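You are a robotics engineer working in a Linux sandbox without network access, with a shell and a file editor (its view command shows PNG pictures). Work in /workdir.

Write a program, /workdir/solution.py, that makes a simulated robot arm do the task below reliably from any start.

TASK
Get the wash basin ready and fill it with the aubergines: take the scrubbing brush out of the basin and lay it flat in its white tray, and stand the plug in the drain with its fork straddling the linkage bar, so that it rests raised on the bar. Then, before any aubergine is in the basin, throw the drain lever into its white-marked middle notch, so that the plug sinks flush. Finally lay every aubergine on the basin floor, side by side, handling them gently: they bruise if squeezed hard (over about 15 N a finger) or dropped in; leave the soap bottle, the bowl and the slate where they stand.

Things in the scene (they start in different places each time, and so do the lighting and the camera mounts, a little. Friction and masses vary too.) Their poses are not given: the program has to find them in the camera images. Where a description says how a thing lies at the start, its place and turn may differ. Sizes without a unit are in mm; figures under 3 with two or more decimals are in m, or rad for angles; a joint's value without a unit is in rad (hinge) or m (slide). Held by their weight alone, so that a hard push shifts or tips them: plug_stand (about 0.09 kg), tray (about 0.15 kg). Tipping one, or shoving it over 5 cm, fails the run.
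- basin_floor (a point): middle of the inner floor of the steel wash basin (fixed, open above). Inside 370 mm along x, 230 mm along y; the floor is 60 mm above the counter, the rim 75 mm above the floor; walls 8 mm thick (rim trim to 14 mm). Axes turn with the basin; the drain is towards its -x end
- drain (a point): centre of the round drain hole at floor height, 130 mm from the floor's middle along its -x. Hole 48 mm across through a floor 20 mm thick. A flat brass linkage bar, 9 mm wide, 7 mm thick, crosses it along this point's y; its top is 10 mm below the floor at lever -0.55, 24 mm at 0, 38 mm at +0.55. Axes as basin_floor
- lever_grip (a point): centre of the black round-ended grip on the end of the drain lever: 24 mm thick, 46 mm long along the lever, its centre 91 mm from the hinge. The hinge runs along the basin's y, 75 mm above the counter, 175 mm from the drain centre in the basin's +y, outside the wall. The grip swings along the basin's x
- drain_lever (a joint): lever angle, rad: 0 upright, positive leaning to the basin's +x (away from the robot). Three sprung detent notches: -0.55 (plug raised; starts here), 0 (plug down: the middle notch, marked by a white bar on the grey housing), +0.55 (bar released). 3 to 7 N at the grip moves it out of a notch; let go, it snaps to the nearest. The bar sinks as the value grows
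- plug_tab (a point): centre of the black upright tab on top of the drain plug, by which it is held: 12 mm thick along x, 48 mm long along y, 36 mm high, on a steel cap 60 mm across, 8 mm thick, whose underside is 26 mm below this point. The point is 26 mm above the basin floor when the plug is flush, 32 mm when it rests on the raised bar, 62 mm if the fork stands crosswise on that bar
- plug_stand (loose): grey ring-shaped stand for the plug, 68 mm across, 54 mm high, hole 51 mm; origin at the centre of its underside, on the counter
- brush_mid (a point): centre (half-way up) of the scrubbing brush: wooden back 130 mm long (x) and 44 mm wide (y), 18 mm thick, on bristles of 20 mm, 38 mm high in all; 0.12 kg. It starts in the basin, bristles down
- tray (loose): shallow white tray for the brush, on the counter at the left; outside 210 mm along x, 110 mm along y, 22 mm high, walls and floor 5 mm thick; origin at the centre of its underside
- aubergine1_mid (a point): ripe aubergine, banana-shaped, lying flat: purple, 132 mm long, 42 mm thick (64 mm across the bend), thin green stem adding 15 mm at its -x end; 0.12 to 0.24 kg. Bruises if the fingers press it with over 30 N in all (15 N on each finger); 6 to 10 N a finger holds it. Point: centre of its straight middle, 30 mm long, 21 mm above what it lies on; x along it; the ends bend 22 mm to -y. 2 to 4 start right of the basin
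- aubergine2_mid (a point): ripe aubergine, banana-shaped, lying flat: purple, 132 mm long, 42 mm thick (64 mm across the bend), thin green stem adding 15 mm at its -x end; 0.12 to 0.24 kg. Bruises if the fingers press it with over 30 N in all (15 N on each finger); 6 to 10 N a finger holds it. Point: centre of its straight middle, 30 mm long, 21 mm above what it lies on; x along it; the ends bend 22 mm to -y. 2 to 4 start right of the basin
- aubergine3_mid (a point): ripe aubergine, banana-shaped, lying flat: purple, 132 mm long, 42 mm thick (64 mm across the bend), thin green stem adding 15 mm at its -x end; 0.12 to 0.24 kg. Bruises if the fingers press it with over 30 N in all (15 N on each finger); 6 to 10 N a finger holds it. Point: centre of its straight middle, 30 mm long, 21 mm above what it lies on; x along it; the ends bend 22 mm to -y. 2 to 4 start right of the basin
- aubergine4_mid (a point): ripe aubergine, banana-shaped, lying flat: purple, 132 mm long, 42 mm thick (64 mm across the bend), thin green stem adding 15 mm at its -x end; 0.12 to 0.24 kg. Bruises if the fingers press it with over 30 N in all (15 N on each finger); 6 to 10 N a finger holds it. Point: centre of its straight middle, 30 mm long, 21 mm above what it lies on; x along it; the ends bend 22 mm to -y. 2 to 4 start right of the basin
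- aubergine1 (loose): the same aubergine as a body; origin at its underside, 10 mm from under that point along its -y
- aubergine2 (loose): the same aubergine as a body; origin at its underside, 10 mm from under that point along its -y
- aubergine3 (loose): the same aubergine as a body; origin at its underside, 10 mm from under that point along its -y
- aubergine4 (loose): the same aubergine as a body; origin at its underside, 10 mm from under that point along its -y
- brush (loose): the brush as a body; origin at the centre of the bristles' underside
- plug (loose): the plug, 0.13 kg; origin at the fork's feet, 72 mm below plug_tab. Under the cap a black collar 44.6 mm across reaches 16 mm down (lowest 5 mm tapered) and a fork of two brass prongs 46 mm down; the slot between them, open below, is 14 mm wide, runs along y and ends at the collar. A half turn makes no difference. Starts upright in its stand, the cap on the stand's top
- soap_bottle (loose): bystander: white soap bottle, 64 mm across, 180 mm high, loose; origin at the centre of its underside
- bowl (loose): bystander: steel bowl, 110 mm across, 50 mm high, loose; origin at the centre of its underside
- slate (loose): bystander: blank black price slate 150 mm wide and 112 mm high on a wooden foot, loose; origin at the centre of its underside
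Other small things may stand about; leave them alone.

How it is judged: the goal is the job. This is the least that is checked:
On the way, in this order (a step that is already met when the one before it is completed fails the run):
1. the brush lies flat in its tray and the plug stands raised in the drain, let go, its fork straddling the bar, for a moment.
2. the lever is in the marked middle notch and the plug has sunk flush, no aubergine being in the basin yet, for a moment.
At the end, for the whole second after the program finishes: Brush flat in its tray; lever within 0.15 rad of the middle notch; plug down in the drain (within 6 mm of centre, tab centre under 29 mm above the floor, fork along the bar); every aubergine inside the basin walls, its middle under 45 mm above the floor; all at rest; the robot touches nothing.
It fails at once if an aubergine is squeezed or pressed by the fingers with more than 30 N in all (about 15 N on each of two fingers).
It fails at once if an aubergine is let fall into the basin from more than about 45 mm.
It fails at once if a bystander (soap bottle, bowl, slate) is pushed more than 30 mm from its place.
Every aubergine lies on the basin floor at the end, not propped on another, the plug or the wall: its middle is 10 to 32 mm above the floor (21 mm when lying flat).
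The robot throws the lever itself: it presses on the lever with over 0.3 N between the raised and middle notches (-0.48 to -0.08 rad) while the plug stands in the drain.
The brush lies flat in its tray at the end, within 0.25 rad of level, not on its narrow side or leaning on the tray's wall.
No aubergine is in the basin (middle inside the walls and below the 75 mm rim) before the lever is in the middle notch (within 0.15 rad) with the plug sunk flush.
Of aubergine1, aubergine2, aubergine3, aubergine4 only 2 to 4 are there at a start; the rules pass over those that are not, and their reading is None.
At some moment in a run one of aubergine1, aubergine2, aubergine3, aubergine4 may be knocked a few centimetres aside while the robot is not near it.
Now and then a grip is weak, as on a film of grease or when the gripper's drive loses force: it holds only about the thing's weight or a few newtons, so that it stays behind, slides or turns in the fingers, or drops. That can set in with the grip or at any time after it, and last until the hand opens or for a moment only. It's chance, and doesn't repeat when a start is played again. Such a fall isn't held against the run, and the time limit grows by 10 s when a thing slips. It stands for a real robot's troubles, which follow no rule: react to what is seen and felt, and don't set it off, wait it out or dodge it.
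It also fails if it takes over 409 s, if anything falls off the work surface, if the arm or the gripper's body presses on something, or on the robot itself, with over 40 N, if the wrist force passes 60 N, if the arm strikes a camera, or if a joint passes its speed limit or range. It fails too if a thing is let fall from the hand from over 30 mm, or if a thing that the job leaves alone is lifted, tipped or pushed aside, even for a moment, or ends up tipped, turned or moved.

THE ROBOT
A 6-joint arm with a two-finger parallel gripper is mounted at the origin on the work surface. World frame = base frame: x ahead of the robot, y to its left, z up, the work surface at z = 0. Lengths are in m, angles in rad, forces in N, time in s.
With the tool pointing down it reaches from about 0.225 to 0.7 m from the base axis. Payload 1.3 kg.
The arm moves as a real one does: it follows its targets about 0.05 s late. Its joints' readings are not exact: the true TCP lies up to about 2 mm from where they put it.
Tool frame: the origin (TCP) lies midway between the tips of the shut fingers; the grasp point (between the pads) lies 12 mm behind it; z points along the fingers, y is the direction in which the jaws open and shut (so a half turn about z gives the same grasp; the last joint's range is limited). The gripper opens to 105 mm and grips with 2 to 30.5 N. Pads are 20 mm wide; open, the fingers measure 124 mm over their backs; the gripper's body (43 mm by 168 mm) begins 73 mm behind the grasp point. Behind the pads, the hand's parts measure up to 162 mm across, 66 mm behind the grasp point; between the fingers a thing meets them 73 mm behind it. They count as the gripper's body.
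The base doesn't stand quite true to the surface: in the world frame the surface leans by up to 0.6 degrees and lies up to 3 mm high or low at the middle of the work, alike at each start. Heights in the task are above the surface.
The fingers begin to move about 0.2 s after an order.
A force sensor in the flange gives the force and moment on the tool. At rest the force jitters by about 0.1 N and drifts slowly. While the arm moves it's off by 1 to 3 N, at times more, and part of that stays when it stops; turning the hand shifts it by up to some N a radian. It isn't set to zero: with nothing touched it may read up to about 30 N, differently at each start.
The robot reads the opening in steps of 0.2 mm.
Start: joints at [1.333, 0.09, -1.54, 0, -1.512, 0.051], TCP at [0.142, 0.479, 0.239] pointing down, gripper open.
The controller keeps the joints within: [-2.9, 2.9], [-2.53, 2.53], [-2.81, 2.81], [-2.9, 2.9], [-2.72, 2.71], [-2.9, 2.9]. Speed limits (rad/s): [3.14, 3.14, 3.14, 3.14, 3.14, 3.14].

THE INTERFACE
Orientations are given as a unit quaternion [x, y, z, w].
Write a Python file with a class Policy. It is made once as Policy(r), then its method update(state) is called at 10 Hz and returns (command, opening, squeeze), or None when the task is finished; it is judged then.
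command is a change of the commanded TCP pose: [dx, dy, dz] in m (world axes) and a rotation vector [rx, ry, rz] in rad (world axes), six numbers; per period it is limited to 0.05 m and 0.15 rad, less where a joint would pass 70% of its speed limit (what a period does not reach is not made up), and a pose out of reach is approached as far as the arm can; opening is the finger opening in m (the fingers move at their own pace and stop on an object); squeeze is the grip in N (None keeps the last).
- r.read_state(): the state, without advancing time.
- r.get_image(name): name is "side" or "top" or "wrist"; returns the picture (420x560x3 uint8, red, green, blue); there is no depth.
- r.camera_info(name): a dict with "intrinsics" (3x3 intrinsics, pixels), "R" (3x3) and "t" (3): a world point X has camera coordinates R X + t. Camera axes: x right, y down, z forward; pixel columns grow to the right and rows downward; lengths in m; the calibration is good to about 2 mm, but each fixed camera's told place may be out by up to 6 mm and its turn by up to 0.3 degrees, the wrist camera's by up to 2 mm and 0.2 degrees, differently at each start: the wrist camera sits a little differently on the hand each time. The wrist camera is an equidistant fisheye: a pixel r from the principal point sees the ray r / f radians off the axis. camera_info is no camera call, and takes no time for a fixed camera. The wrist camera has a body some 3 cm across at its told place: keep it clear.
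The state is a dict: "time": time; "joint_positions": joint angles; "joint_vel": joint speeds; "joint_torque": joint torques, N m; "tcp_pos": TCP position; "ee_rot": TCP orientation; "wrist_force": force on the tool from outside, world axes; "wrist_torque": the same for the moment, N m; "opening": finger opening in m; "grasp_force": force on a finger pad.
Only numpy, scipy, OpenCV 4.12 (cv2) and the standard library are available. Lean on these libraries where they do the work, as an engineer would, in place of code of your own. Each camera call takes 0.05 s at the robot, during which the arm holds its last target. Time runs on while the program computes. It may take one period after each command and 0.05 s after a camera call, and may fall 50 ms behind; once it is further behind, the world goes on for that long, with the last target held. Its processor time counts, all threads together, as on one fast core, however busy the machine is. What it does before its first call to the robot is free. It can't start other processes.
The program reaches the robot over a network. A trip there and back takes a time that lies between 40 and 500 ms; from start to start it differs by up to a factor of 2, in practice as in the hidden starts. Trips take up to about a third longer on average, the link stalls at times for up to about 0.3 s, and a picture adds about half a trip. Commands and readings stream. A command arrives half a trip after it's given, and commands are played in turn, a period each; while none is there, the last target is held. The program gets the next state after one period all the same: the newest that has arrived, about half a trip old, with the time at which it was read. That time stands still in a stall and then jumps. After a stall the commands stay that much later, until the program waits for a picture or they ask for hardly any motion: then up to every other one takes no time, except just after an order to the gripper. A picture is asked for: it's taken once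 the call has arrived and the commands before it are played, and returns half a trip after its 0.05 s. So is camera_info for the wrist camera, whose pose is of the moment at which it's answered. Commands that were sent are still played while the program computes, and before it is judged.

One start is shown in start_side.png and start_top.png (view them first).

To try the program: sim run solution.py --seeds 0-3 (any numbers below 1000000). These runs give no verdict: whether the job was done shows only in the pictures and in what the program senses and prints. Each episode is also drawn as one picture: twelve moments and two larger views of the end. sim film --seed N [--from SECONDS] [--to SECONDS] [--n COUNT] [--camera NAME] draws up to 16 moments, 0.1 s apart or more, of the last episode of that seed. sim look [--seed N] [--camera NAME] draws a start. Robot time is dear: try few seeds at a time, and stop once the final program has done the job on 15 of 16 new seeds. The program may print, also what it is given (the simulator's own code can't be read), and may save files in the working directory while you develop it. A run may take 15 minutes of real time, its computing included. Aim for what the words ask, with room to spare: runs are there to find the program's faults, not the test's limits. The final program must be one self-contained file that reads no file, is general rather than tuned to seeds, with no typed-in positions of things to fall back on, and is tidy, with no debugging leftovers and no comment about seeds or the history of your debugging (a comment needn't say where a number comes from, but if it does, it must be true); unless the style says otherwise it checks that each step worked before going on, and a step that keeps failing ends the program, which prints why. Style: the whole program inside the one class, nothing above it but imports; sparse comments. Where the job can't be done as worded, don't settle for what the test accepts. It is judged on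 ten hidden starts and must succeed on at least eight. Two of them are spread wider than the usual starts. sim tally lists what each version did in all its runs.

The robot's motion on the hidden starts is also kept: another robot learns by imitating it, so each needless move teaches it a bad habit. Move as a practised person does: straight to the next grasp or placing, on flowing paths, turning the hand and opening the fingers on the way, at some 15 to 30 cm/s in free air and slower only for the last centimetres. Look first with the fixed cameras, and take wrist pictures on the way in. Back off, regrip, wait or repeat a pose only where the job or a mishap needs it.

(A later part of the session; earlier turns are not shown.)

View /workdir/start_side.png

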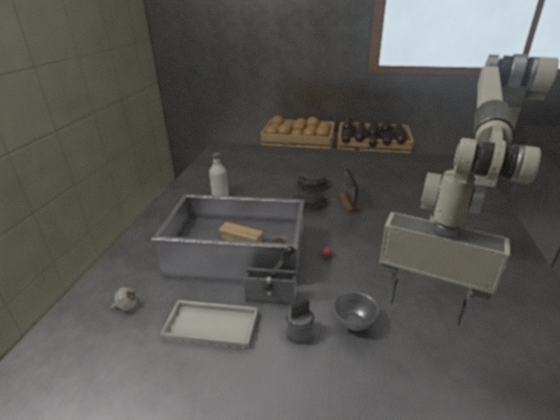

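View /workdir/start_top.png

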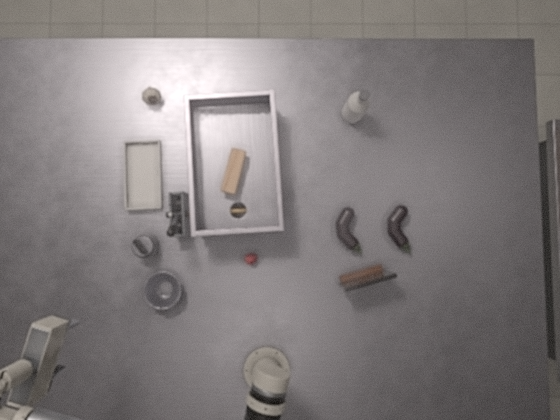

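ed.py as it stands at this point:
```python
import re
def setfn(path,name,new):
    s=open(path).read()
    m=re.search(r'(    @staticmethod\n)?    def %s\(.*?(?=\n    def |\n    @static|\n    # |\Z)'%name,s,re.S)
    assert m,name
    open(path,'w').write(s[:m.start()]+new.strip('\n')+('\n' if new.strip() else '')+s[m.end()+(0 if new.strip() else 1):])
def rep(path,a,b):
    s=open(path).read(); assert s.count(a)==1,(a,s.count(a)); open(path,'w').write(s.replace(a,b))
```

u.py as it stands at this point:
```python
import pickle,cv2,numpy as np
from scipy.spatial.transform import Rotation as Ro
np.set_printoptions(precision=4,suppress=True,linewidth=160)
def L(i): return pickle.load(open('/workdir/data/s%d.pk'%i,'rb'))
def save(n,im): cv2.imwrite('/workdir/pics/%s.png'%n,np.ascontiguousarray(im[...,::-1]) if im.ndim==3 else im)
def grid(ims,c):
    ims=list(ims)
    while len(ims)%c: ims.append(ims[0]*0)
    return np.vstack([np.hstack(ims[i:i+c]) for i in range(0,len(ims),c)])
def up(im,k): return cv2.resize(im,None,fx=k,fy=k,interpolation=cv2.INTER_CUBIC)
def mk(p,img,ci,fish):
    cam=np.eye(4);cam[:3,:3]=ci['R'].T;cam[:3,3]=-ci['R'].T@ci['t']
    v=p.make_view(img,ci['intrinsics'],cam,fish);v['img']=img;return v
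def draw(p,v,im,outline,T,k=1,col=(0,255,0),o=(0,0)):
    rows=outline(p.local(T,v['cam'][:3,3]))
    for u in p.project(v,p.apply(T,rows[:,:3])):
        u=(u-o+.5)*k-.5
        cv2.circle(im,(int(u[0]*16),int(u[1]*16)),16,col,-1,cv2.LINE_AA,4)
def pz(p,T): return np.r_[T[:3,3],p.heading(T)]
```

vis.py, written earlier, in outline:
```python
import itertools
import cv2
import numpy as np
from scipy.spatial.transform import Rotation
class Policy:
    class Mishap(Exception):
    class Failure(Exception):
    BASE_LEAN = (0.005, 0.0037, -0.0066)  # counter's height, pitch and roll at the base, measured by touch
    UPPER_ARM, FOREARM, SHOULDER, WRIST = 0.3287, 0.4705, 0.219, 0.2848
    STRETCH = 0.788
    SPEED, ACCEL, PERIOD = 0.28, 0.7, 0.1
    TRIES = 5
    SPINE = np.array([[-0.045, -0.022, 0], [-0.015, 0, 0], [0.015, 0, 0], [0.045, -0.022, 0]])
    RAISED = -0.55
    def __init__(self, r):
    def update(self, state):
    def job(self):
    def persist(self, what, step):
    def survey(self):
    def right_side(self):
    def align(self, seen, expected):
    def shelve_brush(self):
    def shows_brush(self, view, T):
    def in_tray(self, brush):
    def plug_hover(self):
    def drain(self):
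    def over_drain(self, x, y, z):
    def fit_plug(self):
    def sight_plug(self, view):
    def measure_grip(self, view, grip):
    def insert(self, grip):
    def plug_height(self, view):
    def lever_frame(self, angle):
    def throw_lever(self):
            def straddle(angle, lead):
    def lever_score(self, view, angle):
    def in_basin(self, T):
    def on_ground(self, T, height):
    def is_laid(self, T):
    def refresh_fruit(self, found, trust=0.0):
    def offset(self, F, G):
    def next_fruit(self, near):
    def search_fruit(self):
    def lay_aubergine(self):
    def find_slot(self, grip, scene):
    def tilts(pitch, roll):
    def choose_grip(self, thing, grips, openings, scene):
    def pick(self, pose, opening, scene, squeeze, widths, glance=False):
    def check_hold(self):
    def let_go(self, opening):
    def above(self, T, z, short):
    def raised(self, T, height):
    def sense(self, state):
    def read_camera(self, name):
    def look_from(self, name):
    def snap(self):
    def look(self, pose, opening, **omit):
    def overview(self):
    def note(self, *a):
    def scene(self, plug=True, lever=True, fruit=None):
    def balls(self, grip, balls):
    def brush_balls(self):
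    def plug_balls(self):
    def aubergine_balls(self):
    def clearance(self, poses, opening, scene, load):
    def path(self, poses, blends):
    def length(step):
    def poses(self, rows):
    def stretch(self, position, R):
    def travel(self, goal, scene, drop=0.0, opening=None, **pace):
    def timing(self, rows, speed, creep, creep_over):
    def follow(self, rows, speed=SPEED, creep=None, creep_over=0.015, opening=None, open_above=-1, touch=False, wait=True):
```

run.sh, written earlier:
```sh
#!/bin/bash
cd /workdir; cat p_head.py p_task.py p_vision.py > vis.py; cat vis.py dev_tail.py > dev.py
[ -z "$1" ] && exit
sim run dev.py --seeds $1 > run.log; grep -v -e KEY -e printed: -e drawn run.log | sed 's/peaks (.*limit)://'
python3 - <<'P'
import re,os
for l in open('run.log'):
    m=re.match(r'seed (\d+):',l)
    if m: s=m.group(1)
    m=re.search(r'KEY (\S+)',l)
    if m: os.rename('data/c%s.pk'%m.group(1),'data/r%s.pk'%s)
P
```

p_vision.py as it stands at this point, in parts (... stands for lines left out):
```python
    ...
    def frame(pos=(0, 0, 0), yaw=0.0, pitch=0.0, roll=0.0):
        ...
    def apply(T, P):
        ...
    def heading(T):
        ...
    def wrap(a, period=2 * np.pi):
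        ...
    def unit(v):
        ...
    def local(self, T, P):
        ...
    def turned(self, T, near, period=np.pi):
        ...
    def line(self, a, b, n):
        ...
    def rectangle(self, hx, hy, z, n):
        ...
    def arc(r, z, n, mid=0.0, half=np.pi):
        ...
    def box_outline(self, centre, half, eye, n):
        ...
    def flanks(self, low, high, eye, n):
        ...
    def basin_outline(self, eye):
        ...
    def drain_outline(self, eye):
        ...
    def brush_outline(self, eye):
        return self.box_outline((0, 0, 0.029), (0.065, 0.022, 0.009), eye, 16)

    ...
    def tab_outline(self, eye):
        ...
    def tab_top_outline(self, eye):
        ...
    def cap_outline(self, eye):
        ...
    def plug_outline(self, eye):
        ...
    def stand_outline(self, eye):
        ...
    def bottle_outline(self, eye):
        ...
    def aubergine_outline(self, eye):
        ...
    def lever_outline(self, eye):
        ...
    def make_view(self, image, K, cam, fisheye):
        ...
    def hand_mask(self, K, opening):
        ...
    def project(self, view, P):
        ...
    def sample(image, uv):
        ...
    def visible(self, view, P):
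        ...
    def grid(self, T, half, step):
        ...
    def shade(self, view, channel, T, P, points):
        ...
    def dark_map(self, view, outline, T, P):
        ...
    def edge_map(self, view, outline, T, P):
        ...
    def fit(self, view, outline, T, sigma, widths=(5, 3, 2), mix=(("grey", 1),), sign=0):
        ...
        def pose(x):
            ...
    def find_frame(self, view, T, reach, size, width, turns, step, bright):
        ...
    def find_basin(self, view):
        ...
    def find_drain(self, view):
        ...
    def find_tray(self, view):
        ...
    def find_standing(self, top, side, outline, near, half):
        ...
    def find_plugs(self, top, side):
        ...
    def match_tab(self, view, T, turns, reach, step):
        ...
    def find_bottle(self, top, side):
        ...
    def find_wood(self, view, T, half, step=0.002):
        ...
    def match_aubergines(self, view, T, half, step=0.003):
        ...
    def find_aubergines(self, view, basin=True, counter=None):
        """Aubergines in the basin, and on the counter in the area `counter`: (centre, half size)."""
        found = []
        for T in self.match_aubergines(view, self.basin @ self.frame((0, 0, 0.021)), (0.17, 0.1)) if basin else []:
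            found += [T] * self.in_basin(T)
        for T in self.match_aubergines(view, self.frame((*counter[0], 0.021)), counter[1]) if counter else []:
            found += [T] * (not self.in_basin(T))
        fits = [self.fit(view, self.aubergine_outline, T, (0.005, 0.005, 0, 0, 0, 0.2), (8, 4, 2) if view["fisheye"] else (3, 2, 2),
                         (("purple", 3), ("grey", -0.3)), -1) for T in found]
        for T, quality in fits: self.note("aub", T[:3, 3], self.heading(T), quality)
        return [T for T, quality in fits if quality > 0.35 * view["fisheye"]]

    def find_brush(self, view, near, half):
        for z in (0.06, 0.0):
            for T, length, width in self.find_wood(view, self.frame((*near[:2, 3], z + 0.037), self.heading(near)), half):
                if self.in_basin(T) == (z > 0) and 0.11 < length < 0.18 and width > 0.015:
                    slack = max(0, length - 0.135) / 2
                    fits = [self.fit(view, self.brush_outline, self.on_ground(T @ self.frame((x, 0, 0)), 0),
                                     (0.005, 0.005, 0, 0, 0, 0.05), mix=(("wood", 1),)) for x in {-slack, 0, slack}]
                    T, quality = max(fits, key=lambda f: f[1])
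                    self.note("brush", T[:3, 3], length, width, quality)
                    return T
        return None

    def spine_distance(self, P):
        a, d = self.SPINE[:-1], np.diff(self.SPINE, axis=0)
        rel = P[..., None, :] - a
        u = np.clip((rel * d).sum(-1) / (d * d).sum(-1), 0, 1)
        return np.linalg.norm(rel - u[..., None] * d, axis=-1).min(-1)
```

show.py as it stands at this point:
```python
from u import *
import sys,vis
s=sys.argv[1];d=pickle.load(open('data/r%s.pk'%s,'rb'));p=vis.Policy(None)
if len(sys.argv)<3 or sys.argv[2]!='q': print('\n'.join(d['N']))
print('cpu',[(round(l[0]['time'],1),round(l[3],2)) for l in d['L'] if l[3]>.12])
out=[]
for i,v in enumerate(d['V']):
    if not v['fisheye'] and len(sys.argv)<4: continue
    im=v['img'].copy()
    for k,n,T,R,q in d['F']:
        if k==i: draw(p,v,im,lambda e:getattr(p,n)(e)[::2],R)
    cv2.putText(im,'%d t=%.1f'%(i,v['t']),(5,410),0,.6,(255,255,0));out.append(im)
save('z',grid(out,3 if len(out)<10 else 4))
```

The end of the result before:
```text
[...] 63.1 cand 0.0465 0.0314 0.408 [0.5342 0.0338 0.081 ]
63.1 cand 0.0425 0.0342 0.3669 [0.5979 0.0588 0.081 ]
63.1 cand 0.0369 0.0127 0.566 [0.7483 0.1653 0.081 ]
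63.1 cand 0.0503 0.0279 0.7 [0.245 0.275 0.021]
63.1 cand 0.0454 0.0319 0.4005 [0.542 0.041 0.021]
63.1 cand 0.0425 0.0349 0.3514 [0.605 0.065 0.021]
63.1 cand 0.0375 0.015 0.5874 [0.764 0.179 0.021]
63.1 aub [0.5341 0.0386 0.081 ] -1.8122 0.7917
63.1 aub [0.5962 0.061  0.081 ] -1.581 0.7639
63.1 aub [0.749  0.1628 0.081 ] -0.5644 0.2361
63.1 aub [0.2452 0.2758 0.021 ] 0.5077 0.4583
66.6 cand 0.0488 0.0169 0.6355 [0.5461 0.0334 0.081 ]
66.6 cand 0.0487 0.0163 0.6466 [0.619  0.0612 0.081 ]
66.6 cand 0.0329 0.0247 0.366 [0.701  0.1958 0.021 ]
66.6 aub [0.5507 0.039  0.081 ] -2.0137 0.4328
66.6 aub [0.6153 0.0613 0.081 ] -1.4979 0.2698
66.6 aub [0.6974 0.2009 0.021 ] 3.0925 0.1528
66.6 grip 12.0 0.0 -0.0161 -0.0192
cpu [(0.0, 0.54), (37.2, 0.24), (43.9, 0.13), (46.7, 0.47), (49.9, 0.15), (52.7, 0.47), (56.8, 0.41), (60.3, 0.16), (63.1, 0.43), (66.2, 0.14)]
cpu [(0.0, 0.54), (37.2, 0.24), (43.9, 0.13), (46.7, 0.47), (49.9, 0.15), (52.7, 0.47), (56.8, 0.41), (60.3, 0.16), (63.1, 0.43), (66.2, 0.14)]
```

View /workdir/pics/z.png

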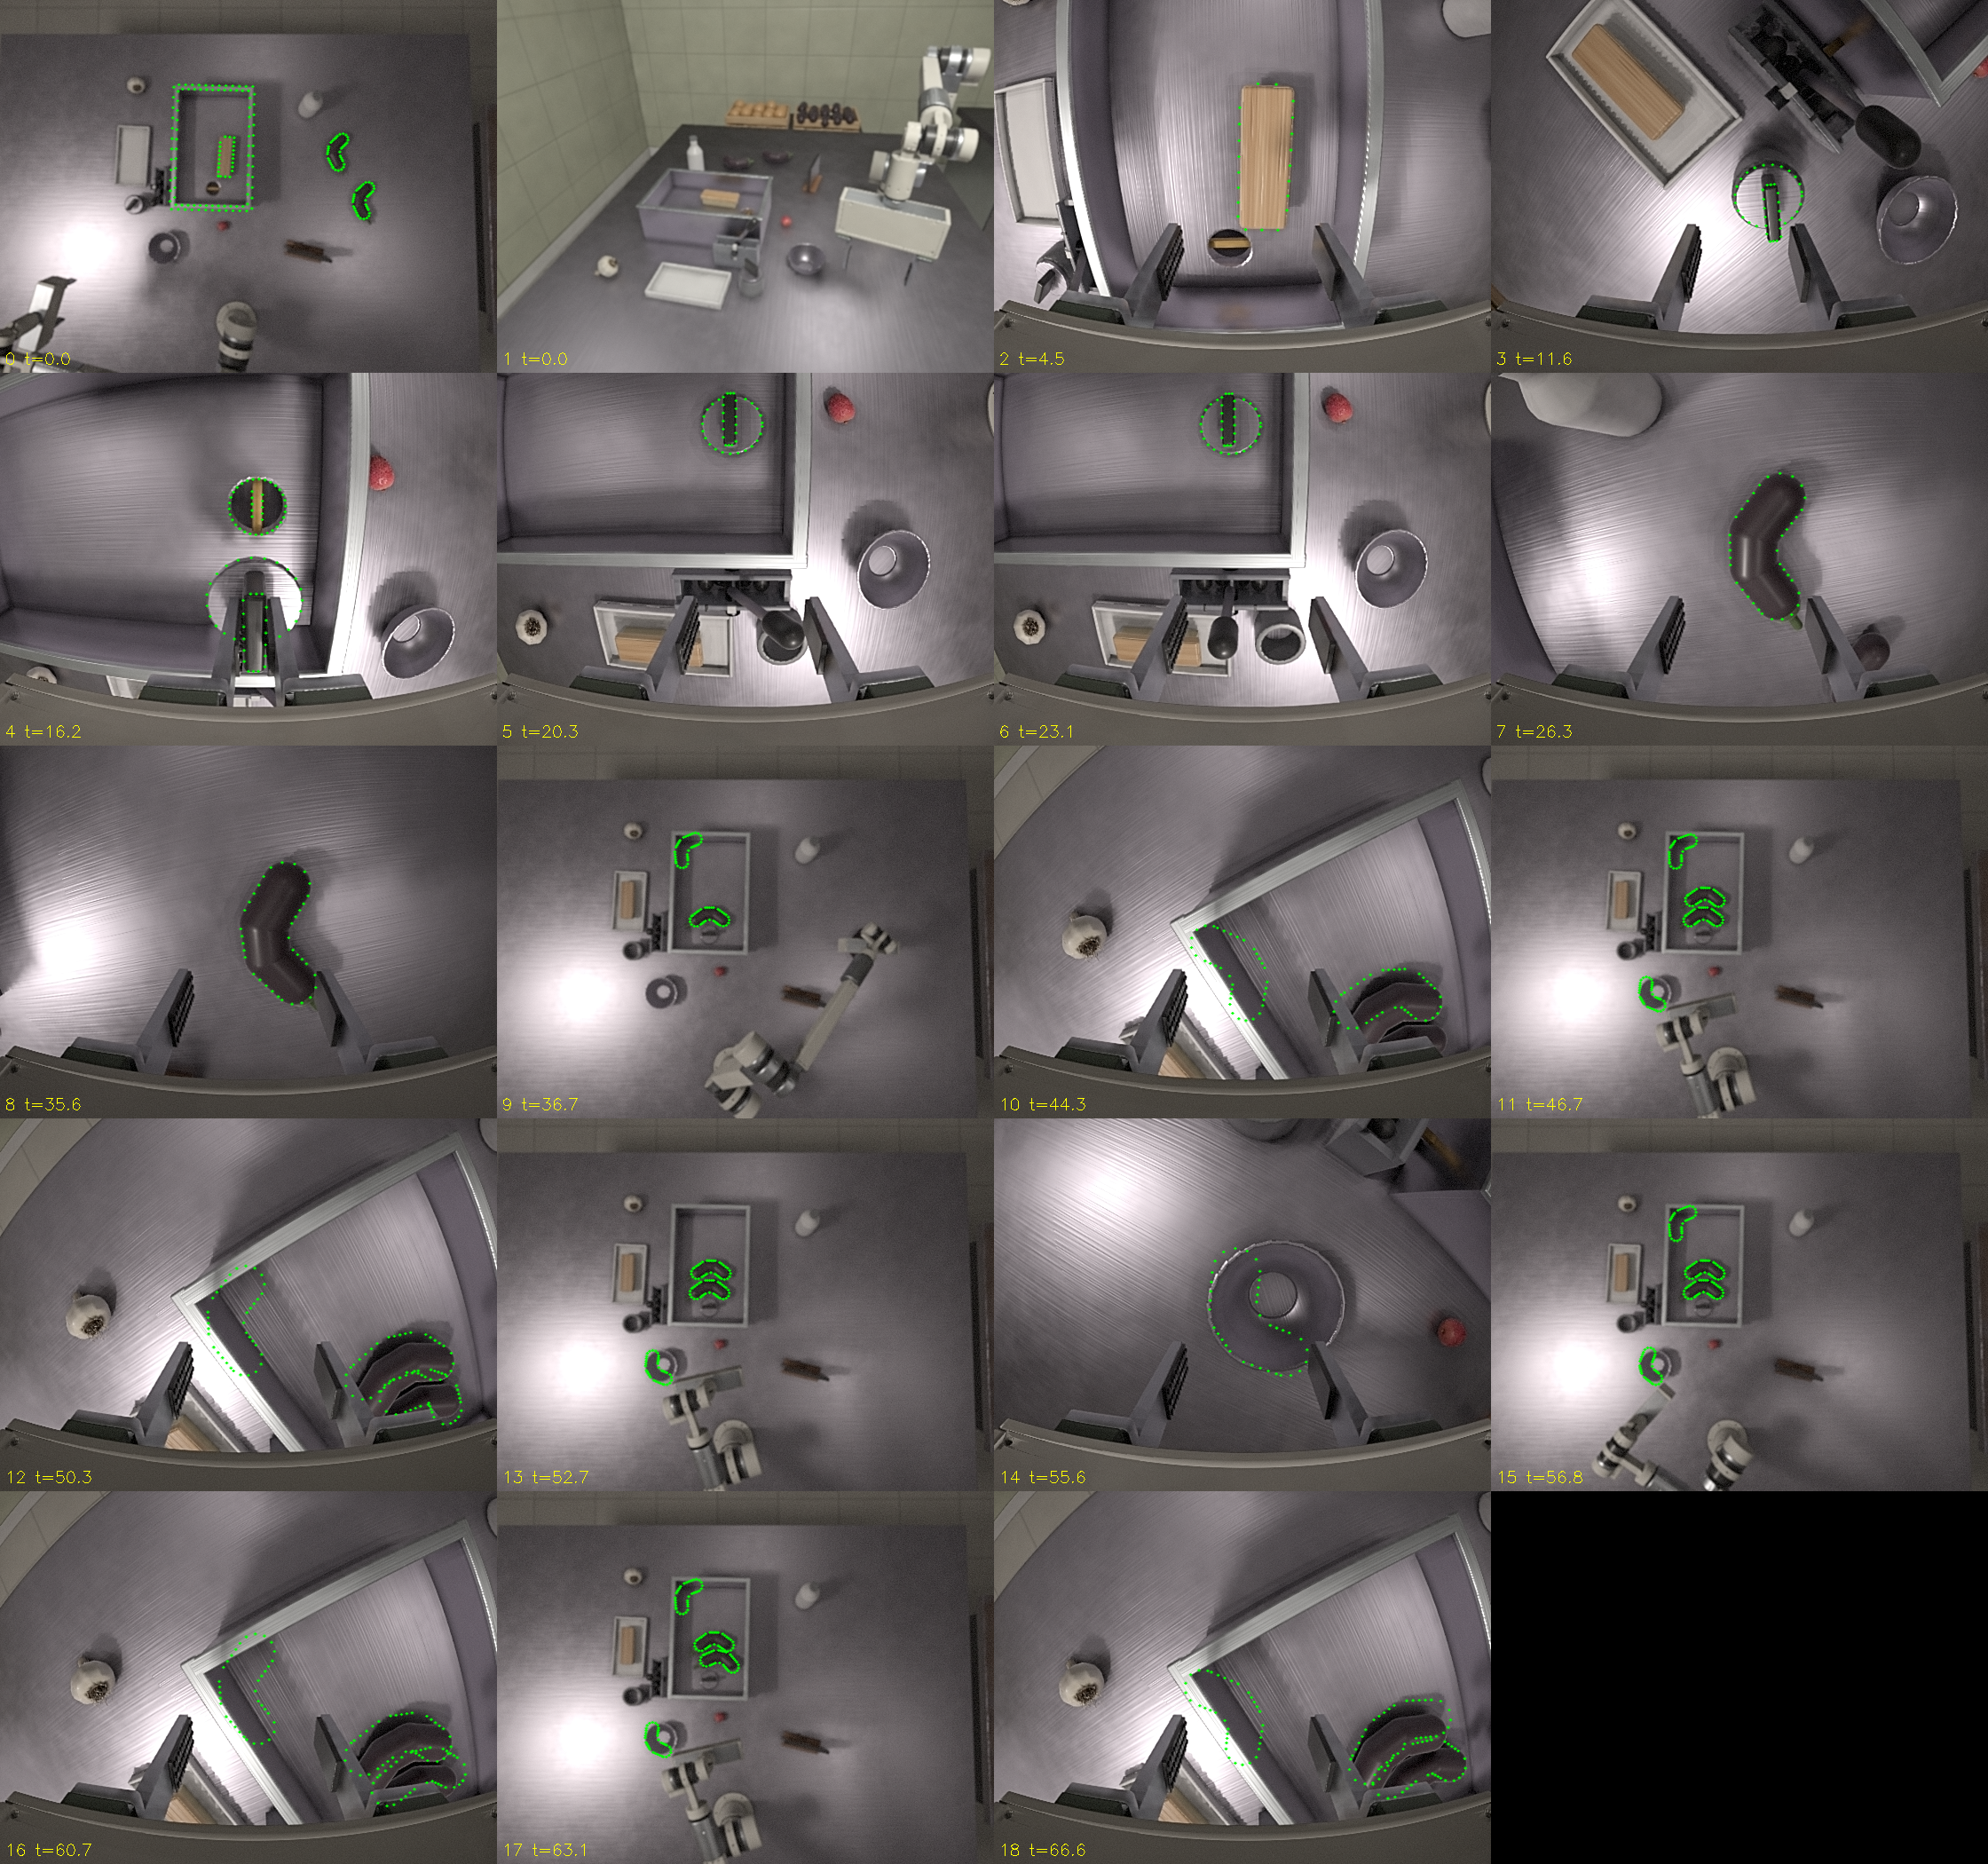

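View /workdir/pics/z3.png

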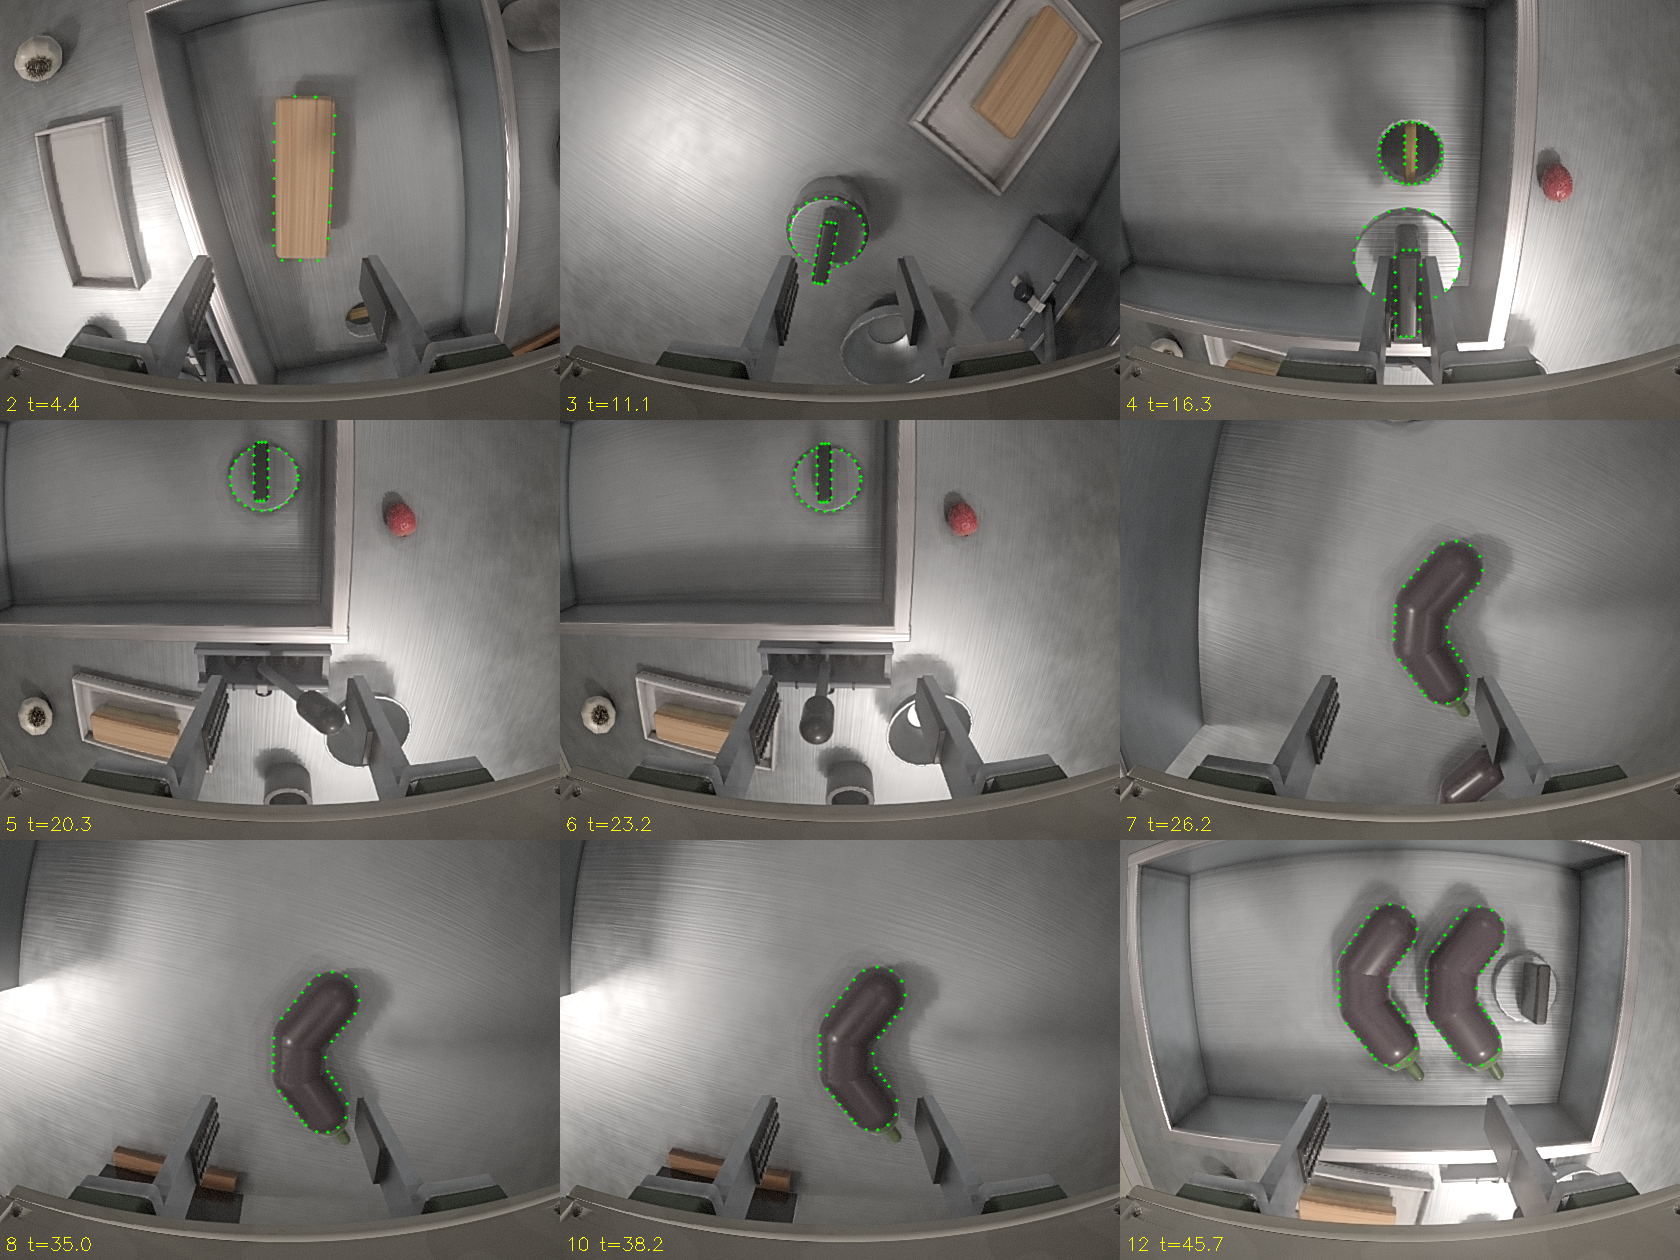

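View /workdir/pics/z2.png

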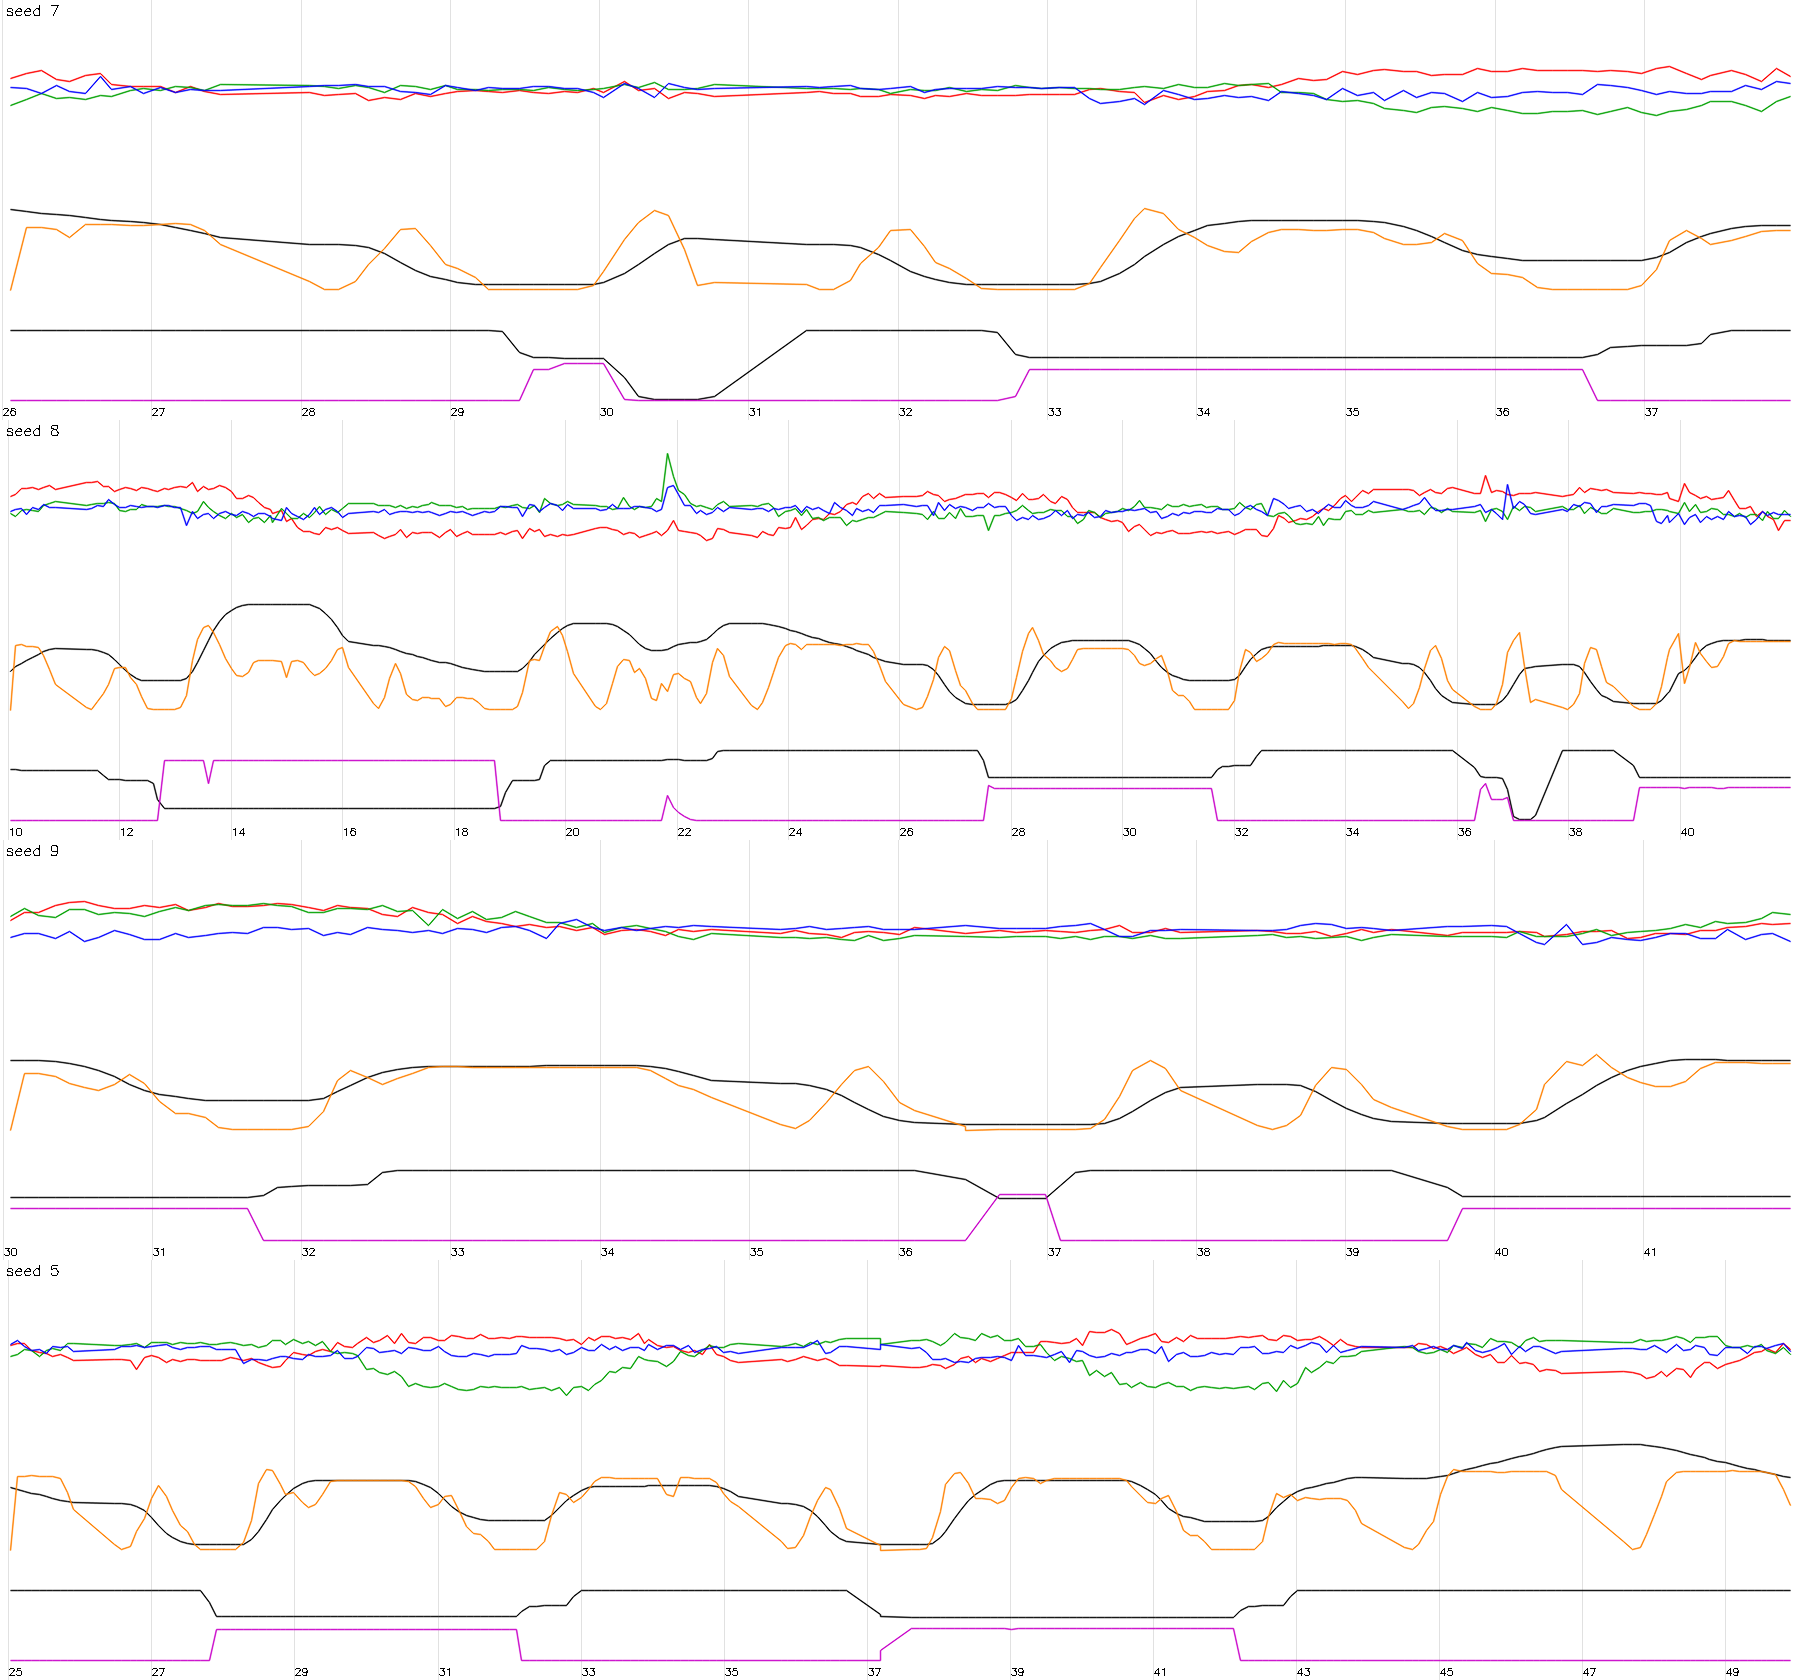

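```bash
cd /workdir; python3 - <<'E'
from ed import *
f='p_vision.py';t='p_task.py'
setfn(f,'find_brush','''
    def find_brush(self, view, near, half):
        for z in (0.06, 0.0):
            for T, length, width in self.find_wood(view, self.frame((*near[:2, 3], z + 0.035), self.heading(near)), half):
                if self.in_basin(T) == (z > 0) and 0.11 < length < 0.18 and width > 0.015:
                    # Surplus length is the brass bar in the drain, merged with the nearer end.
                    away = -np.sign(self.local(T, self.drain()[:3, 3])[0])
                    T = self.on_ground(T @ self.frame((away * max(0, length - 0.134) / 2, 0, 0)), 0)
                    if view["fisheye"]:
                        T, quality = self.fit(view, self.brush_outline, T, (0.005, 0.005, 0, 0, 0, 0.05), mix=(("wood", 1),))
                        self.note("brush", T[:3, 3], length, width, quality)
                    return T
        return None
''')
rep(f,'if quality > 0.35 * view["fisheye"]]','if quality > 0.55]')
rep(f,'''        return self.box_outline((0, 0, 0.029), (0.065, 0.022, 0.009), eye, 16)''','''        return self.box_outline((0, 0, 0.029), (0.064, 0.0215, 0.008), eye, 16)''')
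E
./run.sh; cat > t4.py <<'E'
from u import *
import vis,sys,time
class P(vis.Policy):
    def note(s,*a): pass
for s in range(2,10):
    d=pickle.load(open('data/r%s.pk'%s,'rb'));p=P(None);p.mount=d['mount'];p.tray=d['tray'];V=[]
    for v in d['V'][:7]:
        w=p.make_view(v['img'],v['K'],v['cam'],v['fisheye']);w['H']=v['hand'];V.append(w)
    p.basin,_=p.find_basin(V[0]);b=p.find_brush(V[0],p.basin,(.185,.115));b2=p.find_brush(V[2],b,(.2,.2))
    print(s,'brush shift',(b2-b)[:2,3]*1000,'drain shift',((d['basin']-p.basin)@p.frame((-.13,0,0)))[:2,3]*1000)
    p.basin=d['basin']
    for A,B in((V[5],V[6]),(V[6],V[5])):
      T=p.drain()@p.frame((0,0,.029));g=lambda v,dz,h:p.sample(v['grey'],p.project(v,p.grid(T@p.frame((0,0,-dz)),(h,h),.0004)))
      a=g(A,0,.033);m=np.zeros(a.shape,'f4');cv2.circle(m,(82,82),80,1,-1);hp=lambda a:a-cv2.GaussianBlur(a,(0,0),5)
      dz=np.arange(-10,14,2)/1000
      print('   ',np.array([cv2.matchTemplate(hp(g(B,z,.037)),hp(a),cv2.TM_CCORR_NORMED,mask=m).max() for z in dz]).round(3))
print([(s,round(max(l[0]['grasp_force'] for l in pickle.load(open('data/r%s.pk'%s,'rb'))['L'] if l[0]['time']>27),1)) for s in range(10)])
p=P(None);p.note=lambda *a:print(round(a[-1],2),end=' ') if a[0]=='aub' else 0
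for s in range(18):
    d=L(s);top=mk(p,d['top'],d['top_i'],False);top['cam']=np.linalg.inv(p.counter)@top['cam'];p.basin,q=p.find_basin(top);print('|',s,len(p.find_aubergines(top,True,((0.5, -0.1), (0.32, 0.55)))),round(q,2))
E
python3 t4.py
```

```text
2 brush shift [-2.9798  0.3132] drain shift [-4.134   0.5635]
    [0.481 0.523 0.528 0.605 0.698 0.777 0.849 0.902 0.929 0.919 0.89  0.86 ]
    [0.884 0.911 0.929 0.906 0.854 0.792 0.725 0.655 0.635 0.632 0.584 0.488]
3 brush shift [0.8116 5.405 ] drain shift [0.1739 3.5056]
    [0.474 0.523 0.585 0.657 0.725 0.782 0.847 0.896 0.917 0.908 0.9   0.867]
    [0.896 0.903 0.92  0.903 0.852 0.8   0.739 0.668 0.607 0.561 0.514 0.496]
4 brush shift [6.8471 2.2918] drain shift [ 9.0289 -4.2316]
    [0.545 0.59  0.629 0.698 0.767 0.815 0.864 0.9   0.919 0.905 0.898 0.871]
    [0.896 0.91  0.914 0.902 0.863 0.821 0.775 0.702 0.657 0.61  0.569 0.549]
5 brush shift [2.0346 1.9831] drain shift [-1.2903 -1.5131]
    [0.516 0.537 0.585 0.673 0.758 0.814 0.885 0.924 0.933 0.925 0.91  0.864]
    [0.905 0.927 0.931 0.926 0.89  0.841 0.787 0.71  0.659 0.644 0.618 0.553]
6 brush shift [1.7086 2.365 ] drain shift [1.0149 4.0198]
    [0.574 0.607 0.658 0.72  0.772 0.839 0.892 0.913 0.93  0.938 0.905 0.866]
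    [0.893 0.933 0.93  0.909 0.89  0.837 0.774 0.721 0.656 0.619 0.589 0.565]
7 brush shift [0.3596 3.2219] drain shift [-2.5607  2.527 ]
    [0.453 0.507 0.565 0.646 0.737 0.808 0.864 0.913 0.943 0.929 0.902 0.87 ]
    [0.901 0.922 0.947 0.928 0.878 0.843 0.771 0.69  0.62  0.55  0.509 0.482]
8 brush shift [-0.0347  3.6054] drain shift [-0.3326  4.3597]
    [0.444 0.494 0.555 0.642 0.731 0.8   0.868 0.916 0.937 0.929 0.917 0.874]
    [0.918 0.936 0.936 0.918 0.871 0.807 0.738 0.642 0.577 0.521 0.503 0.483]
9 brush shift [-4.0366 -1.04  ] drain shift [-5.3341 -3.3249]
    [0.475 0.516 0.548 0.617 0.705 0.787 0.848 0.886 0.929 0.937 0.914 0.882]
    [0.901 0.936 0.934 0.895 0.863 0.809 0.734 0.68  0.65  0.624 0.584 0.509]
[(0, 9.4), (1, 8.2), (2, 7.9), (3, 7.9), (4, 8.3), (5, 7.8), (6, 11.5), (7, 10.0), (8, 9.0), (9, 11.3)]
0.76 0.9 0.88 | 0 3 0.78
0.69 0.79 0.72 0.72 | 1 4 0.58
0.89 0.89 0.88 | 2 3 0.73
0.83 0.86 | 3 2 0.72
0.86 0.79 0.76 0.76 | 4 4 0.52
0.86 0.9 0.43 | 5 2 0.52
0.88 0.68 | 6 2 0.64
0.83 0.86 0.89 0.83 | 7 4 0.58
0.62 0.57 0.71 | 8 3 0.76
0.79 0.75 | 9 2 0.61
0.69 0.9 0.81 0.9 | 10 4 0.64
0.64 0.6 0.5 0.43 | 11 2 0.58
0.64 0.74 0.64 | 12 3 0.57
0.89 0.81 0.88 | 13 3 0.7
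0.86 0.92 0.68 0.69 | 14 4 0.55
0.9 0.72 | 15 2 0.65
0.51 0.69 0.49 | 16 1 0.68
0.83 0.93 0.9 0.82 | 17 4 0.64
```

```bash
cd /workdir; cat > t5.py <<'E'
from u import *
import vis,sys,time
p=vis.Policy(None);p.note=lambda *a:0
def go(top,n):
    o=[]
    for T in p.match_aubergines(top,p.basin@p.frame((0,0,.021)),(.17,.1))+[T for T in p.match_aubergines(top,p.frame((.5,-.1,.021)),(.32,.55)) if not p.in_basin(T)]:
        qs=[]
        for g in(-.3,-.1):
            F,q=p.fit(top,p.aubergine_outline,T,(.005,.005,0,0,0,.2),(3,2,2),(('purple',4),('grey',g)),-1);qs.append(q)
        ends=p.line((.06,-.033,0),(.075,-.044,0),4)[:,:3]
        s=p.sample(top['purple'],p.project(top,p.apply(F,np.array([ends,ends*(-1,1,1)])))).min(1)
        o.append('(%.2f %.2f s%.0f)'%(*qs,1000*(s.max()-s.min())))
    print(n,*o)
for s in range(18):
    d=L(s);top=mk(p,d['top'],d['top_i'],False);top['cam']=np.linalg.inv(p.counter)@top['cam'];p.basin,q=p.find_basin(top);go(top,s)
for s in (2,4,5,6,7,8):
    d=pickle.load(open('data/r%s.pk'%s,'rb'));p.basin=d['basin']
    for v in d['V'][2:]:
        if not v['fisheye']: go(p.make_view(v['img'],v['K'],v['cam'],False),'r%d'%s)
E
python3 t5.py
```

```text
0 (0.74 0.72 s82) (0.81 0.75 s84) (0.83 0.58 s90)
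1 (0.68 0.57 s102) (0.72 0.61 s113) (0.72 0.67 s102) (0.68 0.64 s70)
2 (0.88 0.81 s143) (0.88 0.79 s99) (0.88 0.81 s121)
3 (0.83 0.81 s128) (0.83 0.90 s116)
4 (0.86 0.82 s96) (0.78 0.71 s110) (0.74 0.69 s123) (0.79 0.68 s110)
5 (0.86 0.85 s82) (0.88 0.79 s121) (0.46 0.36 s4)
6 (0.88 0.81 s80) (0.75 0.61 s89)
7 (0.82 0.76 s58) (0.86 0.78 s103) (0.88 0.83 s105) (0.82 0.78 s110)
8 (0.57 0.47 s84) (0.51 0.47 s54) (0.68 0.58 s83)
9 (0.82 0.67 s93) (0.75 0.72 s81)
10 (0.69 0.71 s73) (0.89 0.72 s111) (0.78 0.75 s36) (0.88 0.72 s22)
11 (0.61 0.53 s56) (0.57 0.51 s111) (0.49 0.43 s49) (0.54 0.44 s143)
12 (0.65 0.49 s36) (0.67 0.51 s65) (0.56 0.42 s39)
13 (0.86 0.74 s52) (0.81 0.57 s49) (0.82 0.75 s54)
14 (0.88 0.81 s102) (0.92 0.85 s12) (0.67 0.68 s107) (0.71 0.64 s81)
15 (0.90 0.58 s34) (0.68 0.44 s35)
16 (0.51 0.46 s56) (0.65 0.50 s89) (0.47 0.44 s30)
17 (0.83 0.79 s72) (0.93 0.86 s70) (0.89 0.86 s112) (0.82 0.75 s87)
r2 (0.86 0.81 s148) (0.88 0.82 s106)
r2 (0.88 0.86 s144) (0.88 0.85 s151)
r4 (0.83 0.75 s109) (0.68 0.72 s108)
r4 (0.86 0.82 s123) (0.83 0.76 s121) (0.69 0.81 s110)
r4 (0.88 0.83 s122) (0.76 0.75 s139) (0.81 0.75 s131)
r5 (0.88 0.88 s162) (0.29 0.29 s23) (0.40 0.36 s2)
r5 (0.88 0.85 s157) (0.88 0.85 s175) (0.33 0.33 s14) (0.46 0.39 s24)
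r5 (0.88 0.85 s164) (0.88 0.86 s161) (0.40 0.38 s29)
r5 (0.89 0.86 s161) (0.88 0.85 s168) (0.26 0.24 s24) (0.47 0.40 s11)
r5 (0.81 0.79 s104) (0.81 0.78 s140) (0.25 0.29 s5) (0.46 0.40 s25)
r6 (0.89 0.86 s107)
r7 (0.88 0.83 s91) (0.81 0.67 s63) (0.85 0.74 s100)
r7 (0.86 0.85 s103) (0.82 0.86 s112) (0.82 0.67 s71)
r7 (0.86 0.79 s80) (0.82 0.81 s110) (0.71 0.75 s105)
r8 (0.78 0.67 s113) (0.62 0.51 s54)
r8 (0.82 0.72 s102) (0.54 0.53 s78)
r8 (0.86 0.78 s114) (0.83 0.81 s108)
```

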